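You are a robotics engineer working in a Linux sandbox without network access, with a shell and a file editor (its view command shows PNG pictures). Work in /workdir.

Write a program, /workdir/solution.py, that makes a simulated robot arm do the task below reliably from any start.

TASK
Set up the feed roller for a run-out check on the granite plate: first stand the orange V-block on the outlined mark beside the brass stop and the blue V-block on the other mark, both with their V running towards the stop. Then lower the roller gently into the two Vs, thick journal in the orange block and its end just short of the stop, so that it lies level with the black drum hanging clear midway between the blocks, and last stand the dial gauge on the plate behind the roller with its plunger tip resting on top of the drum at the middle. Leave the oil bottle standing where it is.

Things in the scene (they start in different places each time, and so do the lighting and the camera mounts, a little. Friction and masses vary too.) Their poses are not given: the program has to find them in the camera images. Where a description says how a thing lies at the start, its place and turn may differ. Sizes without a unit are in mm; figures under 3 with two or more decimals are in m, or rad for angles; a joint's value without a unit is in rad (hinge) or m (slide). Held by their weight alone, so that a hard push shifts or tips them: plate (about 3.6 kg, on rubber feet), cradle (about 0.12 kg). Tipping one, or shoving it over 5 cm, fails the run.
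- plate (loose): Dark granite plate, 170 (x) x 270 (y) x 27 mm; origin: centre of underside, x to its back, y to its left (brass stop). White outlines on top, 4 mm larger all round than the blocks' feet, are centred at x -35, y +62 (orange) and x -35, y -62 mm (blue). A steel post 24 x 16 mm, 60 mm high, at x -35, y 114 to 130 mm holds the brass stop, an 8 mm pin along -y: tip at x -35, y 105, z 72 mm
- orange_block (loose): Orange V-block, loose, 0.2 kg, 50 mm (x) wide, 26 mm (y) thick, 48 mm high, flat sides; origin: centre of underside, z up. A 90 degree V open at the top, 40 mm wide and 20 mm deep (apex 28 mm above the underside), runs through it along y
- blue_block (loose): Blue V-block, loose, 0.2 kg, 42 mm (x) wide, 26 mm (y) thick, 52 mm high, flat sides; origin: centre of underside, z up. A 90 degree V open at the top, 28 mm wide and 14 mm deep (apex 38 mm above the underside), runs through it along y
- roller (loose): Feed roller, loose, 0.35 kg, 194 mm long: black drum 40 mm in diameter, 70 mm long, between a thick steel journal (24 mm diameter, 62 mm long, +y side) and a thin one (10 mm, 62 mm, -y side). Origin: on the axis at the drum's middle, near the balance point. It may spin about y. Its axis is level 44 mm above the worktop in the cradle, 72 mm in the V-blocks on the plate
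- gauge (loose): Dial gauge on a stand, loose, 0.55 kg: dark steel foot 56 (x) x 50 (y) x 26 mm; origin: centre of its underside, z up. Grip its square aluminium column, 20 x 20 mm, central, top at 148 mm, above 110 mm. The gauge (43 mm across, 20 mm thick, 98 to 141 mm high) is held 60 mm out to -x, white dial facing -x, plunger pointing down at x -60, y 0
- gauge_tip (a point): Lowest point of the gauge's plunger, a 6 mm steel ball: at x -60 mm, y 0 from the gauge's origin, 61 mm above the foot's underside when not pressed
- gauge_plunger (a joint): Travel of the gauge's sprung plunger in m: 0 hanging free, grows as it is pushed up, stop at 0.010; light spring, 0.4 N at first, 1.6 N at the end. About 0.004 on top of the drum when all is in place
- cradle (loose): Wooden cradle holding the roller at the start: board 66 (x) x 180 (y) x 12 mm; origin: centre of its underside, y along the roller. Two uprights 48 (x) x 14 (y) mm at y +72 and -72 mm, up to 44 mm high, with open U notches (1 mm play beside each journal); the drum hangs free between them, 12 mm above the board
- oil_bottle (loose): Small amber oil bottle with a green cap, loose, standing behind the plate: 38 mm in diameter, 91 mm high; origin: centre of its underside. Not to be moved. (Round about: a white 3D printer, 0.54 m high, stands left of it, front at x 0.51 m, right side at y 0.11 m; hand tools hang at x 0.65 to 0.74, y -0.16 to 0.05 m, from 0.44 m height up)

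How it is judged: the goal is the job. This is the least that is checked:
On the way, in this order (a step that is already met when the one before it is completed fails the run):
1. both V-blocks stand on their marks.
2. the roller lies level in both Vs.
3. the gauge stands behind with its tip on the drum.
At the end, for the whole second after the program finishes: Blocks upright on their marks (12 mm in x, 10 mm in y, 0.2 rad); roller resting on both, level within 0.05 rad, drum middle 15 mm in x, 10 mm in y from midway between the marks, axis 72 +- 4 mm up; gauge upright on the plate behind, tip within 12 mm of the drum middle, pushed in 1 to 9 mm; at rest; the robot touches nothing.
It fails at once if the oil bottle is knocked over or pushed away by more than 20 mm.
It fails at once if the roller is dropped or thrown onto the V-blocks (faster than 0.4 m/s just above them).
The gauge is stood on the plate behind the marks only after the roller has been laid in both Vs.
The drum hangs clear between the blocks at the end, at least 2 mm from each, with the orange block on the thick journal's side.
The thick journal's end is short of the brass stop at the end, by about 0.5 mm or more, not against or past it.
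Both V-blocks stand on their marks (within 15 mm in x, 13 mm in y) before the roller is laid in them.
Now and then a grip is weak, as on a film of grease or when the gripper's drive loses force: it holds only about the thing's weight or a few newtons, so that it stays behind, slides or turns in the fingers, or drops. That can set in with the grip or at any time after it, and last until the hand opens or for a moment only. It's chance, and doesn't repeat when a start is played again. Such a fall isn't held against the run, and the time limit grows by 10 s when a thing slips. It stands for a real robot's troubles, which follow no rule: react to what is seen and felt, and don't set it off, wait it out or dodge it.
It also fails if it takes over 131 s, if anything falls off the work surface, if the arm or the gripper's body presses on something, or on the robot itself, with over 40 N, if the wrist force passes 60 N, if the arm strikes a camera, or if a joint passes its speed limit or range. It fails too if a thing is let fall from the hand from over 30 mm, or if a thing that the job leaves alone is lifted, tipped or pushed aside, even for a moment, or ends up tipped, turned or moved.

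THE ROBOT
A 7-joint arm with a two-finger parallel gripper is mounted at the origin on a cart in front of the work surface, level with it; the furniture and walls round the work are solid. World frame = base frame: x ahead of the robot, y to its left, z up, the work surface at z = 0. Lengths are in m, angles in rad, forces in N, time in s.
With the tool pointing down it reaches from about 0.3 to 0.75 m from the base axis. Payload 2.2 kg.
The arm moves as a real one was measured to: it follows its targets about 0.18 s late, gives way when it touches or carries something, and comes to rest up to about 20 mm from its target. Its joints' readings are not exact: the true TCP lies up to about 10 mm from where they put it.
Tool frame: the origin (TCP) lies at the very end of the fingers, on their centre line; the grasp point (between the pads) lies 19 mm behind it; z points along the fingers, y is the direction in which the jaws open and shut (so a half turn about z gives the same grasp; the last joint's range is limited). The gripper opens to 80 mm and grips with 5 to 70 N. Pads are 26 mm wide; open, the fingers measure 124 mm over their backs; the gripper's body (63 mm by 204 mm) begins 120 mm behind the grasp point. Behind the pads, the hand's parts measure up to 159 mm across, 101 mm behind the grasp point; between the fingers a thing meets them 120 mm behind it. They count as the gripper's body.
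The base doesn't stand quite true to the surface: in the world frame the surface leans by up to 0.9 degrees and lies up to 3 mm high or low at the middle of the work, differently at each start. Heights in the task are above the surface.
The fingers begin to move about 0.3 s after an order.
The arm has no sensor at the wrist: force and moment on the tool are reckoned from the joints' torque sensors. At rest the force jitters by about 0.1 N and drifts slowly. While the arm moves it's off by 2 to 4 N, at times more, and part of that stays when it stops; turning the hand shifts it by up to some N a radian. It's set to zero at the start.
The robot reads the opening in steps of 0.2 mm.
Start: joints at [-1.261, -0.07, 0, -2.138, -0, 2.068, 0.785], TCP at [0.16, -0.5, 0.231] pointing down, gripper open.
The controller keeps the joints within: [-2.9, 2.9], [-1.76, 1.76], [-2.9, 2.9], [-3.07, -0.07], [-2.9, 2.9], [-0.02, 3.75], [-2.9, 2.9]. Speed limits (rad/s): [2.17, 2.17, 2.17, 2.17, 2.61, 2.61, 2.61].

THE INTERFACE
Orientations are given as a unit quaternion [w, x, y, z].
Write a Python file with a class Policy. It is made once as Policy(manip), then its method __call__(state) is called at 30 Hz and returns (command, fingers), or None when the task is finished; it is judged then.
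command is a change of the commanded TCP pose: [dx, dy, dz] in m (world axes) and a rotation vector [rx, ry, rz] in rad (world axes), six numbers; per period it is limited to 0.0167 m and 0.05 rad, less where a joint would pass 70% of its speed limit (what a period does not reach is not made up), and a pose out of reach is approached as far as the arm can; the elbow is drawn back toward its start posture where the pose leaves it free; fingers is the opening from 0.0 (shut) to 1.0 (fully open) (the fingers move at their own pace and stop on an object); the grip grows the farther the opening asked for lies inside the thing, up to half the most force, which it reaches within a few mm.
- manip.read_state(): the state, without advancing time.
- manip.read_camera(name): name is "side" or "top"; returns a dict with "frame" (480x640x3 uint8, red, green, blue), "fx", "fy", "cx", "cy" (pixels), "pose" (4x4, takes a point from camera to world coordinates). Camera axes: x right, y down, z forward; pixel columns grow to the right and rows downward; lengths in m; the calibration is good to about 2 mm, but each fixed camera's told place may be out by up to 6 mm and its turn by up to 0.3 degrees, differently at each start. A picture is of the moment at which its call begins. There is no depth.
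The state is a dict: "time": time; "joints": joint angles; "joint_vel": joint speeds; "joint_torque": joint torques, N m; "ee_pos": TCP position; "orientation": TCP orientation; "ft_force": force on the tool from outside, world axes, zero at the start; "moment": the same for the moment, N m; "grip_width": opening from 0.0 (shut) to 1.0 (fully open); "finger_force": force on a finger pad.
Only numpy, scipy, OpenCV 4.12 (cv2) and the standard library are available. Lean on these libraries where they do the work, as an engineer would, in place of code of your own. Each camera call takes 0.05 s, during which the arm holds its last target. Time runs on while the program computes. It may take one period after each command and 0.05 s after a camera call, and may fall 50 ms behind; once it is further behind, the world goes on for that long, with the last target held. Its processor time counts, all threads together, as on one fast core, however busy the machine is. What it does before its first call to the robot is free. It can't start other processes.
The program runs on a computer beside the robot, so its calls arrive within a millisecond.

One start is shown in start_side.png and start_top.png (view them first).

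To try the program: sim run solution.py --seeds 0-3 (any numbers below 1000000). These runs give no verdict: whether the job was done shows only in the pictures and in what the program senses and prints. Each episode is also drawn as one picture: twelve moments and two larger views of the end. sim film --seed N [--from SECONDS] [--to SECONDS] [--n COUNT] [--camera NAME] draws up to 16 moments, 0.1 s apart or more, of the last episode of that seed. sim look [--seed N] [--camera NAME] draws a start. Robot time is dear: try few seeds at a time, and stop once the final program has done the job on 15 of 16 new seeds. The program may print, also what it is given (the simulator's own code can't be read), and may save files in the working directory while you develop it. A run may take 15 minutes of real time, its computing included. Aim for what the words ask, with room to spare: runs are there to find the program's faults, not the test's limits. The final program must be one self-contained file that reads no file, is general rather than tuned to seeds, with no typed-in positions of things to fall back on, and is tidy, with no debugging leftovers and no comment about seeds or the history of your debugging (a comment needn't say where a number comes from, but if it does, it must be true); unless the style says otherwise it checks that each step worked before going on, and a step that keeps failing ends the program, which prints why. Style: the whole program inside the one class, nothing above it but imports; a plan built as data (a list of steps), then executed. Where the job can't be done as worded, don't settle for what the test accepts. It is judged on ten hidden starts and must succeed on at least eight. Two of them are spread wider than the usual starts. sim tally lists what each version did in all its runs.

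View /workdir/start_side.png

View /workdir/start_top.png

```bash
cd /workdir; ls -la; sim --help; sim run --help; sim look --help; sim film --help; nproc; python3 -c "import numpy,scipy,cv2,sys;print(sys.version,numpy.__version__,scipy.__version__)"
```

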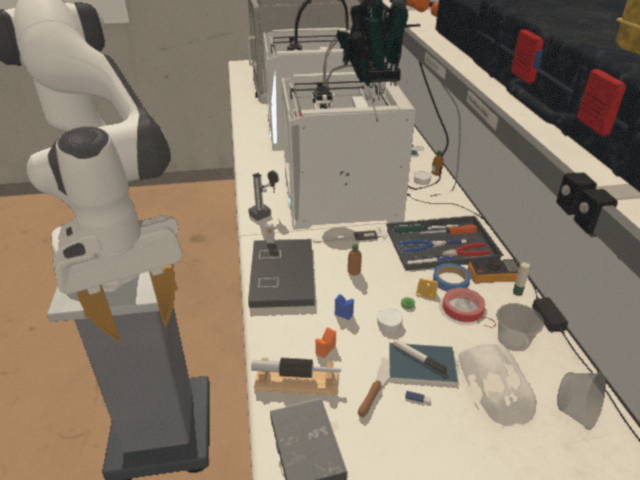

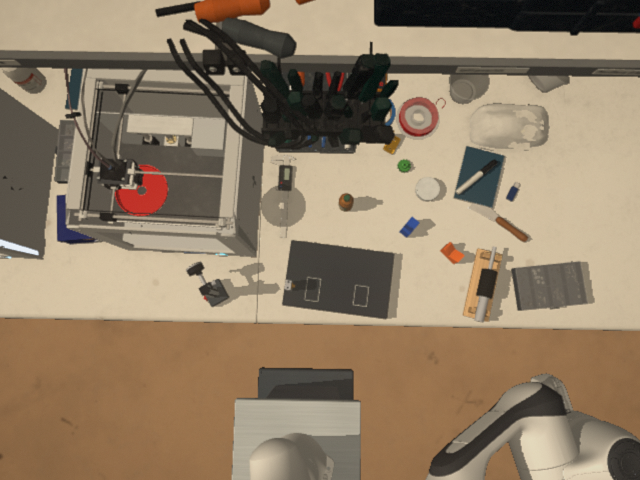

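```text
total 844
drwxr-xr-x  3 agent agent   4096 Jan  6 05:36 .
drwxr-xr-x 23 root  root    4096 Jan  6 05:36 ..
drwxr-xr-x  2 agent agent   4096 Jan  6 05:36 pics
-rw-r--r--  1 agent agent 457101 Jan  1  1970 start_side.png
-rw-r--r--  1 agent agent 392490 Jan  1  1970 start_top.png
usage: sim [-h] {run,look,film,tally} ...

positional arguments:
  {run,look,film,tally}

options:
  -h, --help            show this help message and exit
usage: sim run [-h] [--seeds SEEDS] [--film] program

positional arguments:
  program

options:
  -h, --help     show this help message and exit
  --seeds SEEDS
  --film
usage: sim look [-h] [--seed SEED] [--camera CAMERA]

options:
  -h, --help       show this help message and exit
  --seed SEED
  --camera CAMERA
usage: sim film [-h] [--seed SEED] [--from START] [--to STOP] [--n N]
                [--camera CAMERA]

options:
  -h, --help       show this help message and exit
  --seed SEED
  --from START
  --to STOP
  --n N
  --camera CAMERA
4
3.13.15 (main, Aug  5 2026, 12:25:43) [GCC 15.3.0] 2.3.5 1.16.1
```

```bash
cd /workdir; for s in 0 1 2; do sim look --seed $s; done; sim look --seed 0 --camera top; ls -la . pics; sim tally; python3 -c "import cv2;print(cv2.__version__)"; pip list 2>/dev/null
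```

```text
picture: /workdir/pics/look_1.png
picture: /workdir/pics/look_2.png
picture: /workdir/pics/look_3.png
picture: /workdir/pics/look_4.png
.:
total 844
drwxr-xr-x  3 agent agent   4096 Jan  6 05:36 .
drwxr-xr-x 23 root  root    4096 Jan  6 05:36 ..
drwxr-xr-x  2 agent agent   4096 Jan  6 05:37 pics
-rw-r--r--  1 agent agent 457101 Jan  1  1970 start_side.png
-rw-r--r--  1 agent agent 392490 Jan  1  1970 start_top.png

pics:
total 1748
drwxr-xr-x 2 agent agent   4096 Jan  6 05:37 .
drwxr-xr-x 3 agent agent   4096 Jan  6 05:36 ..
-rw-r--r-- 1 agent agent 460700 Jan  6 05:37 look_1.png
-rw-r--r-- 1 agent agent 461801 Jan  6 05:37 look_2.png
-rw-r--r-- 1 agent agent 460260 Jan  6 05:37 look_3.png
-rw-r--r-- 1 agent agent 391378 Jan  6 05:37 look_4.png
no runs yet
4.12.0
```

```bash
cd /workdir; for s in 1 2 3 4 5 6 7 8 9 10 11; do sim look --seed $s --camera top; done; python3 -c "
import cv2,numpy as np
ims=[cv2.imread(f'pics/look_{i}.png')[140:350,150:600] for i in range(4,16)]
cv2.imwrite('m.png',np.vstack([np.hstack(ims[i*3:i*3+3]) for i in range(4)]))
a=cv2.imread('start_top.png')[170:340,170:550]; b=cv2.imread('start_side.png')[160:410,220:400]
cv2.imwrite('a.png',cv2.resize(a,None,fx=4,fy=4,interpolation=cv2.INTER_CUBIC));cv2.imwrite('b.png',cv2.resize(b,None,fx=5,fy=5,interpolation=cv2.INTER_CUBIC))"
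```

View /workdir/m.png

View /workdir/a.png

View /workdir/b.png

```text
picture: /workdir/pics/look_5.png
picture: /workdir/pics/look_6.png
picture: /workdir/pics/look_7.png
picture: /workdir/pics/look_8.png
picture: /workdir/pics/look_9.png
picture: /workdir/pics/look_10.png
picture: /workdir/pics/look_11.png
picture: /workdir/pics/look_12.png
picture: /workdir/pics/look_13.png
picture: /workdir/pics/look_14.png
picture: /workdir/pics/look_15.png
```

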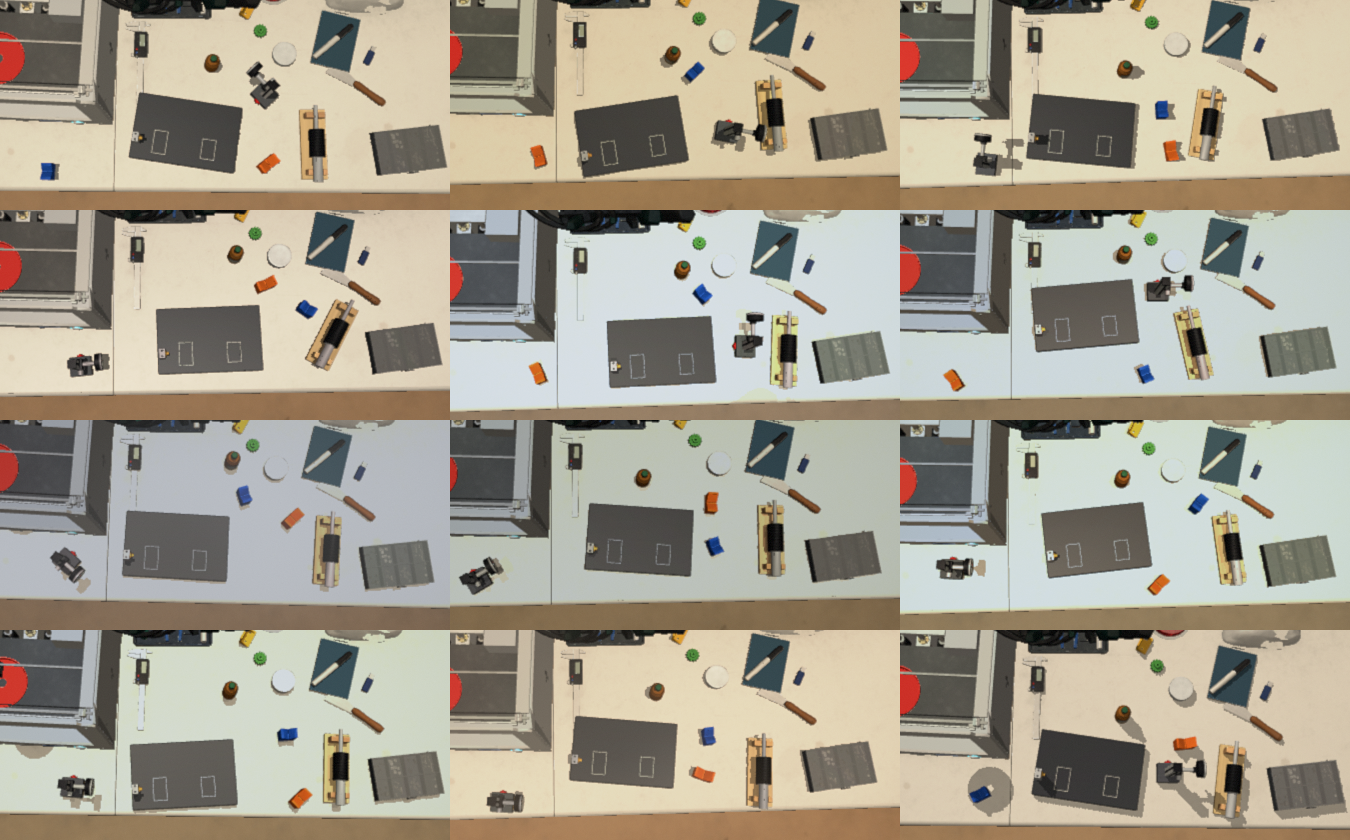

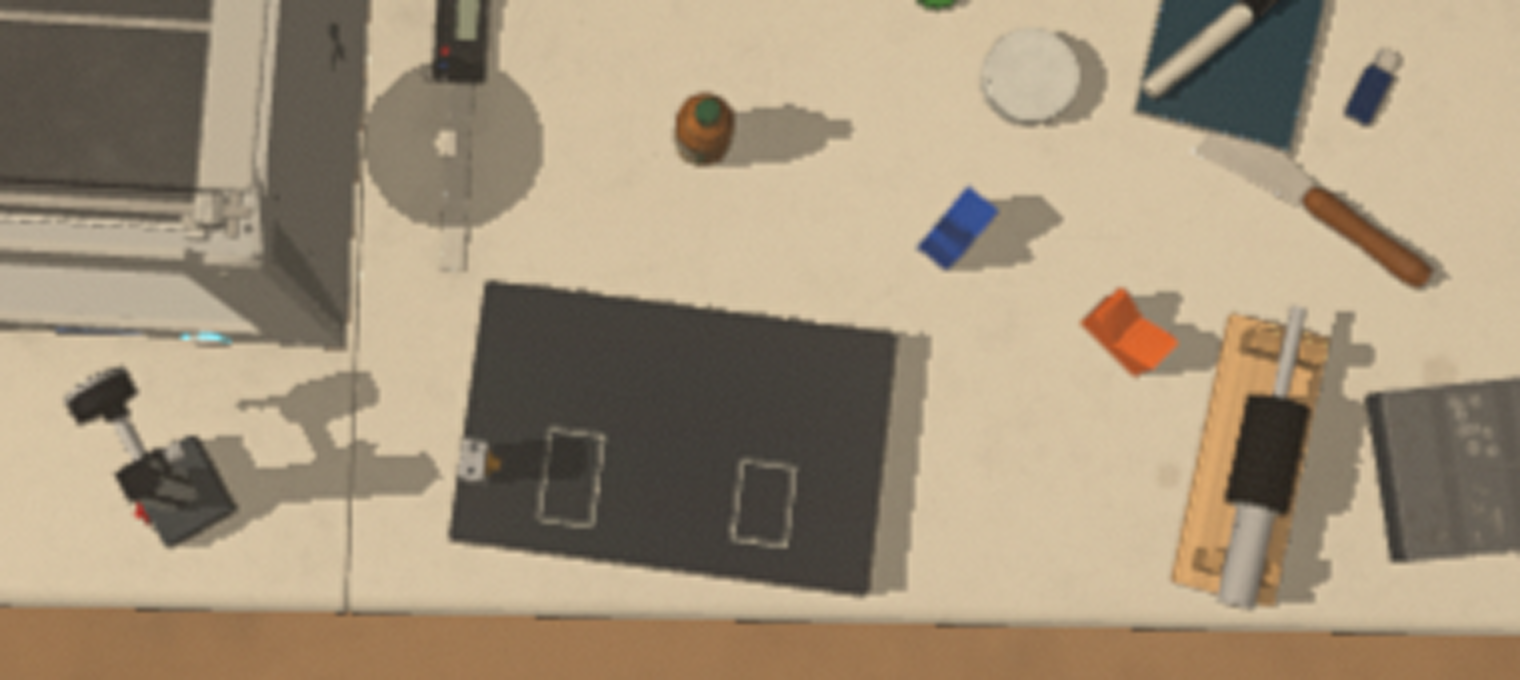

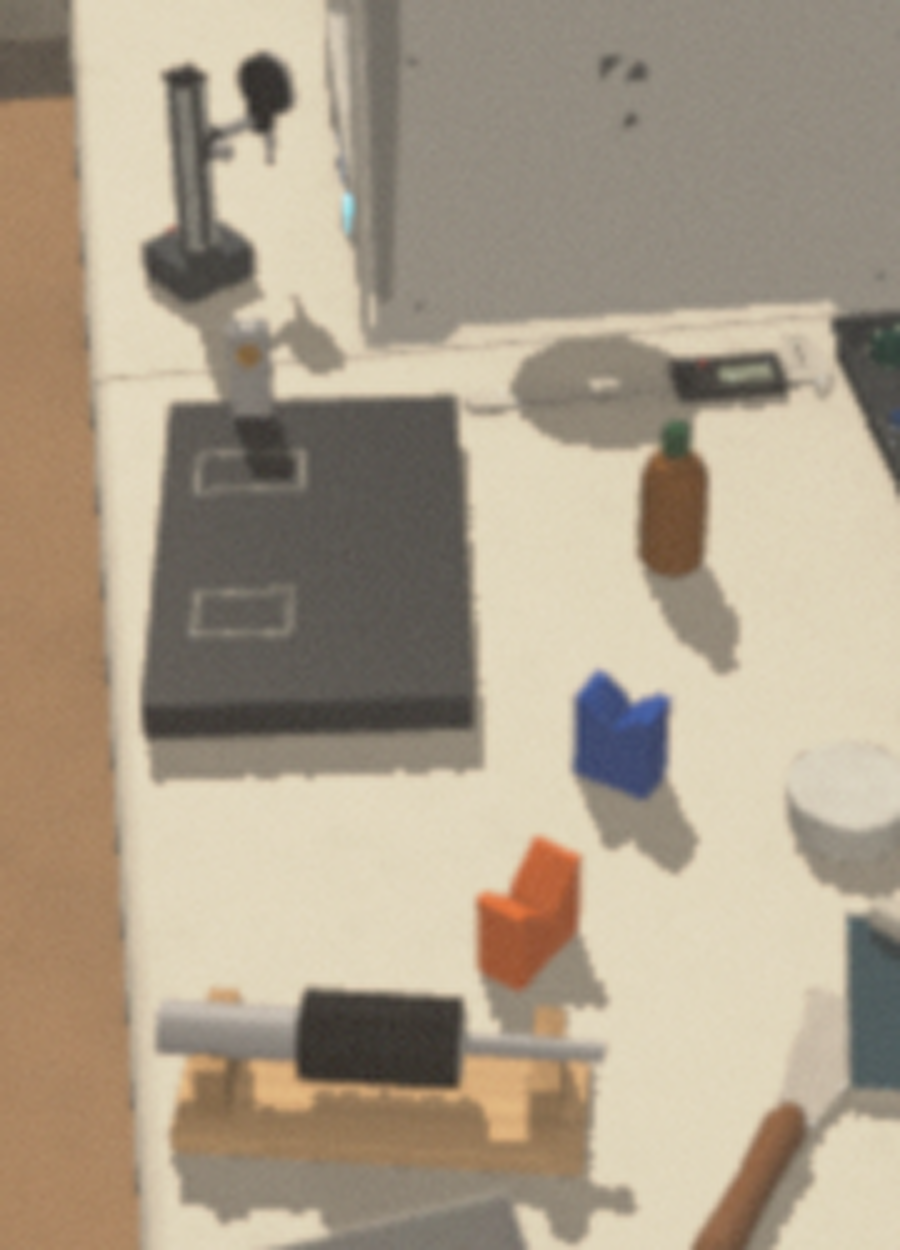

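```bash
cd /workdir; mkdir -p dev data; cat > dev/probe1.py <<'E'
import numpy as np, pickle, time
from scipy.spatial.transform import Rotation as R
class Policy:
    def __init__(s, m):
        s.m=m; s.log=[]; s.shots=[]; s.g=s.run(); s.f=1.0
    def __call__(s, st):
        s.st=st; s.log.append((dict(st),getattr(s,'p',None)))
        try: return next(s.g), s.f
        except StopIteration:
            pickle.dump((s.log,s.shots),open('/workdir/data/p1.pkl','wb')); return None
    def shot(s):
        s.shots.append((s.m.read_state(),s.m.read_camera('top'),s.m.read_camera('side')))
    def go(s,p,r,T,w=0.8):
        p0,r0=s.p.copy(),s.r; rv=(r*r0.inv()).as_rotvec(); n=int(T*30)
        for i in range(1,n+1):
            u=i/n; u=u*u*(3-2*u); pn=p0+u*(np.array(p)-p0); rn=R.from_rotvec(u*rv)*r0
            c=np.r_[pn-s.p,(rn*s.r.inv()).as_rotvec()]; s.p,s.r=pn,rn; yield c
        for i in range(int(w*30)): yield np.zeros(6)
        o=R.from_quat(s.st['orientation'],scalar_first=True)
        print(round(s.st['time'],2),'err',np.round((s.st['ee_pos']-s.p)*1e3,1),np.round((o*s.r.inv()).as_rotvec(),4),'F',np.round(s.st['ft_force'],1),np.round(s.st['joints'],2))
    def run(s):
        print(s.st); s.p=np.array(s.st['ee_pos']); s.r=R.from_quat(s.st['orientation'],scalar_first=True); print(s.r.as_matrix())
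        s.shot()
        for c in s.shots[0][1:]: print({k:v for k,v in c.items() if k!='frame'})
        D=lambda a,t=0:R.from_euler('z',a,degrees=True)*R.from_euler('y',t,degrees=True)*R.from_euler('x',180,degrees=True)
        yield from s.go([.3,-.55,.35],D(-90),1.5); s.shot()
        s.f=0; yield from s.go([.3,-.55,.35],D(-90),.5); s.shot()
        s.f=1; yield from s.go([.3,-.55,.35],D(0),1.8); s.shot()
        yield from s.go([.3,-.55,.35],D(-45),1); s.shot()
        yield from s.go([.42,-.35,.18],D(-90),1.5); s.shot()
        yield from s.go([.4,-.1,.18],D(-90),1.5); s.shot()
        yield from s.go([.4,-.1,.18],D(0),1.8); s.shot()
        yield from s.go([.4,-.1,.18],D(0,-30),1.); s.shot()
        yield from s.go([.36,.2,.18],D(0),1.8); s.shot()
        yield from s.go([.36,.21,.18],D(0),.3,1.5); s.shot()
        yield from s.go([.36,.20,.18],D(0),.3,1.5); s.shot()
E
sim run dev/probe1.py --seeds 0
```

```text
seed 0: ran (25.7 s)
  peaks (forces smoothed over 0.04 s; joint_speed as a share of its limit): {'wrist_N': 1.12, 'joint_speed': 0.49}
  printed:
    {'time': 0.0, 'joints': array([-1.26100251e+00, -6.96207395e-02,  5.05893240e-06, -2.13993964e+00,
            6.46412840e-08,  2.06786140e+00,  7.85004860e-01]), 'joint_vel': array([-0.00194413, -0.00061323, -0.00173922,  0.00029103,  0.00078957,
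            0.00280502,  0.00042913]), 'joint_torque': array([ -0.06901145, -27.80533016,  -0.13915573,  23.01410839,
             0.56570188,   2.48815304,   0.0348832 ]), 'ee_pos': array([ 0.15979533, -0.49919552,  0.22993917]), 'orientation': array([-7.24284781e-04,  8.07731532e-01, -5.89549202e-01, -9.92590975e-04]), 'ft_force': array([0., 0., 0.]), 'moment': array([-0.00220638, -0.00142717, -0.00331875]), 'finger_force': 0.0, 'grip_width': 0.9995527950310558}
    [[ 3.04861506e-01 -9.52396399e-01 -7.49491029e-04]
     [-9.52393523e-01 -3.04862427e-01  2.34041775e-03]
     [-2.45749709e-03  3.07122240e-07 -9.99996980e-01]]
    {'fx': 552.0795837758416, 'fy': 552.0795837758416, 'cx': 318.2427871543809, 'cy': 235.25481936571367, 'pose': array([[ 0.00260847, -0.98649766,  0.16375459,  0.35521126],
           [-0.99997757, -0.00156303,  0.00651268, -0.0364766 ],
           [-0.00616879, -0.1637679 , -0.98647961,  1.43467331],
           [ 0.        ,  0.        ,  0.        ,  1.        ]])}
    {'fx': 532.2552063164868, 'fy': 532.2552063164868, 'cx': 323.4484571207575, 'cy': 241.59777342041255, 'pose': array([[ 0.98527797, -0.11326102,  0.12805964,  0.37432959],
           [-0.16959621, -0.55311277,  0.81566132, -1.24937779],
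           [-0.02155121, -0.82537156, -0.56417847,  0.89890029],
           [ 0.        ,  0.        ,  0.        ,  1.        ]])}
    2.4 err [ 0.8  2.6 -4.7] [-0.0017 -0.0146  0.0177] F [ 1.6  1.9 -3.4] [-1.13  0.2   0.06 -1.51 -0.    1.71  1.27]
    3.8 err [ 0.1  2.2 -4.7] [-0.0035 -0.0112  0.0164] F [ 1.8  1.4 -3.3] [-1.11  0.2   0.04 -1.51 -0.    1.71  1.27]
    6.5 err [ 3.1  3.6 -4.4] [-0.0011 -0.0157 -0.0211] F [-5.7 -1.5 -2. ] [-1.14  0.2   0.08 -1.51 -0.    1.71 -0.26]
    8.4 err [-1.8  0.8 -4.7] [-0.0073 -0.0039  0.0195] F [-1.5  1.6 -1.1] [-1.08  0.2   0.01 -1.51 -0.    1.71  0.48]
    10.8 err [ 2. -1. -5.] [0.0166 0.0106 0.0167] F [ 1.4  0.6 -0.1] [-0.8   0.07  0.11 -2.11 -0.    2.16  1.65]
    13.2 err [-0.6 -0.3 -3. ] [0.0072 0.0231 0.0173] F [ 2.3 -0.1 -0.2] [-0.45 -0.33  0.2  -2.55  0.08  2.2   2.03]
    15.9 err [ 0.4  1.9 -2.1] [ 0.0097  0.0162 -0.0223] F [-7.  -3.3 -0.9] [-0.18 -0.33 -0.07 -2.56 -0.02  2.2   0.58]
    17.8 err [-1.5 -3.7 -5.9] [ 0.0028  0.026  -0.013 ] F [-6.  -3.7 -4.2] [-0.17 -0.69 -0.17 -3.06  0.14  2.85  0.35]
    20.5 err [-2.1 -1.4 -3. ] [ 0.0098 -0.0126  0.0131] F [-5.7 -2.5 -1. ] [ 0.18 -0.39  0.33 -2.6   0.16  2.23  1.15]
    22.4 err [-4.5 -1.9 -3.4] [ 0.0101 -0.0041  0.0131] F [-6.6 -0.5 -0.4] [ 0.34 -0.36  0.18 -2.58  0.09  2.23  1.23]
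    24.3 err [-0.2  1.1 -1.9] [ 0.0131 -0.0049  0.0132] F [-6.6 -3.2 -1.1] [ 0.41 -0.36  0.09 -2.58  0.05  2.23  1.24]
seed 0 drawn, picture: /workdir/pics/film_1_0.png
1 run
```

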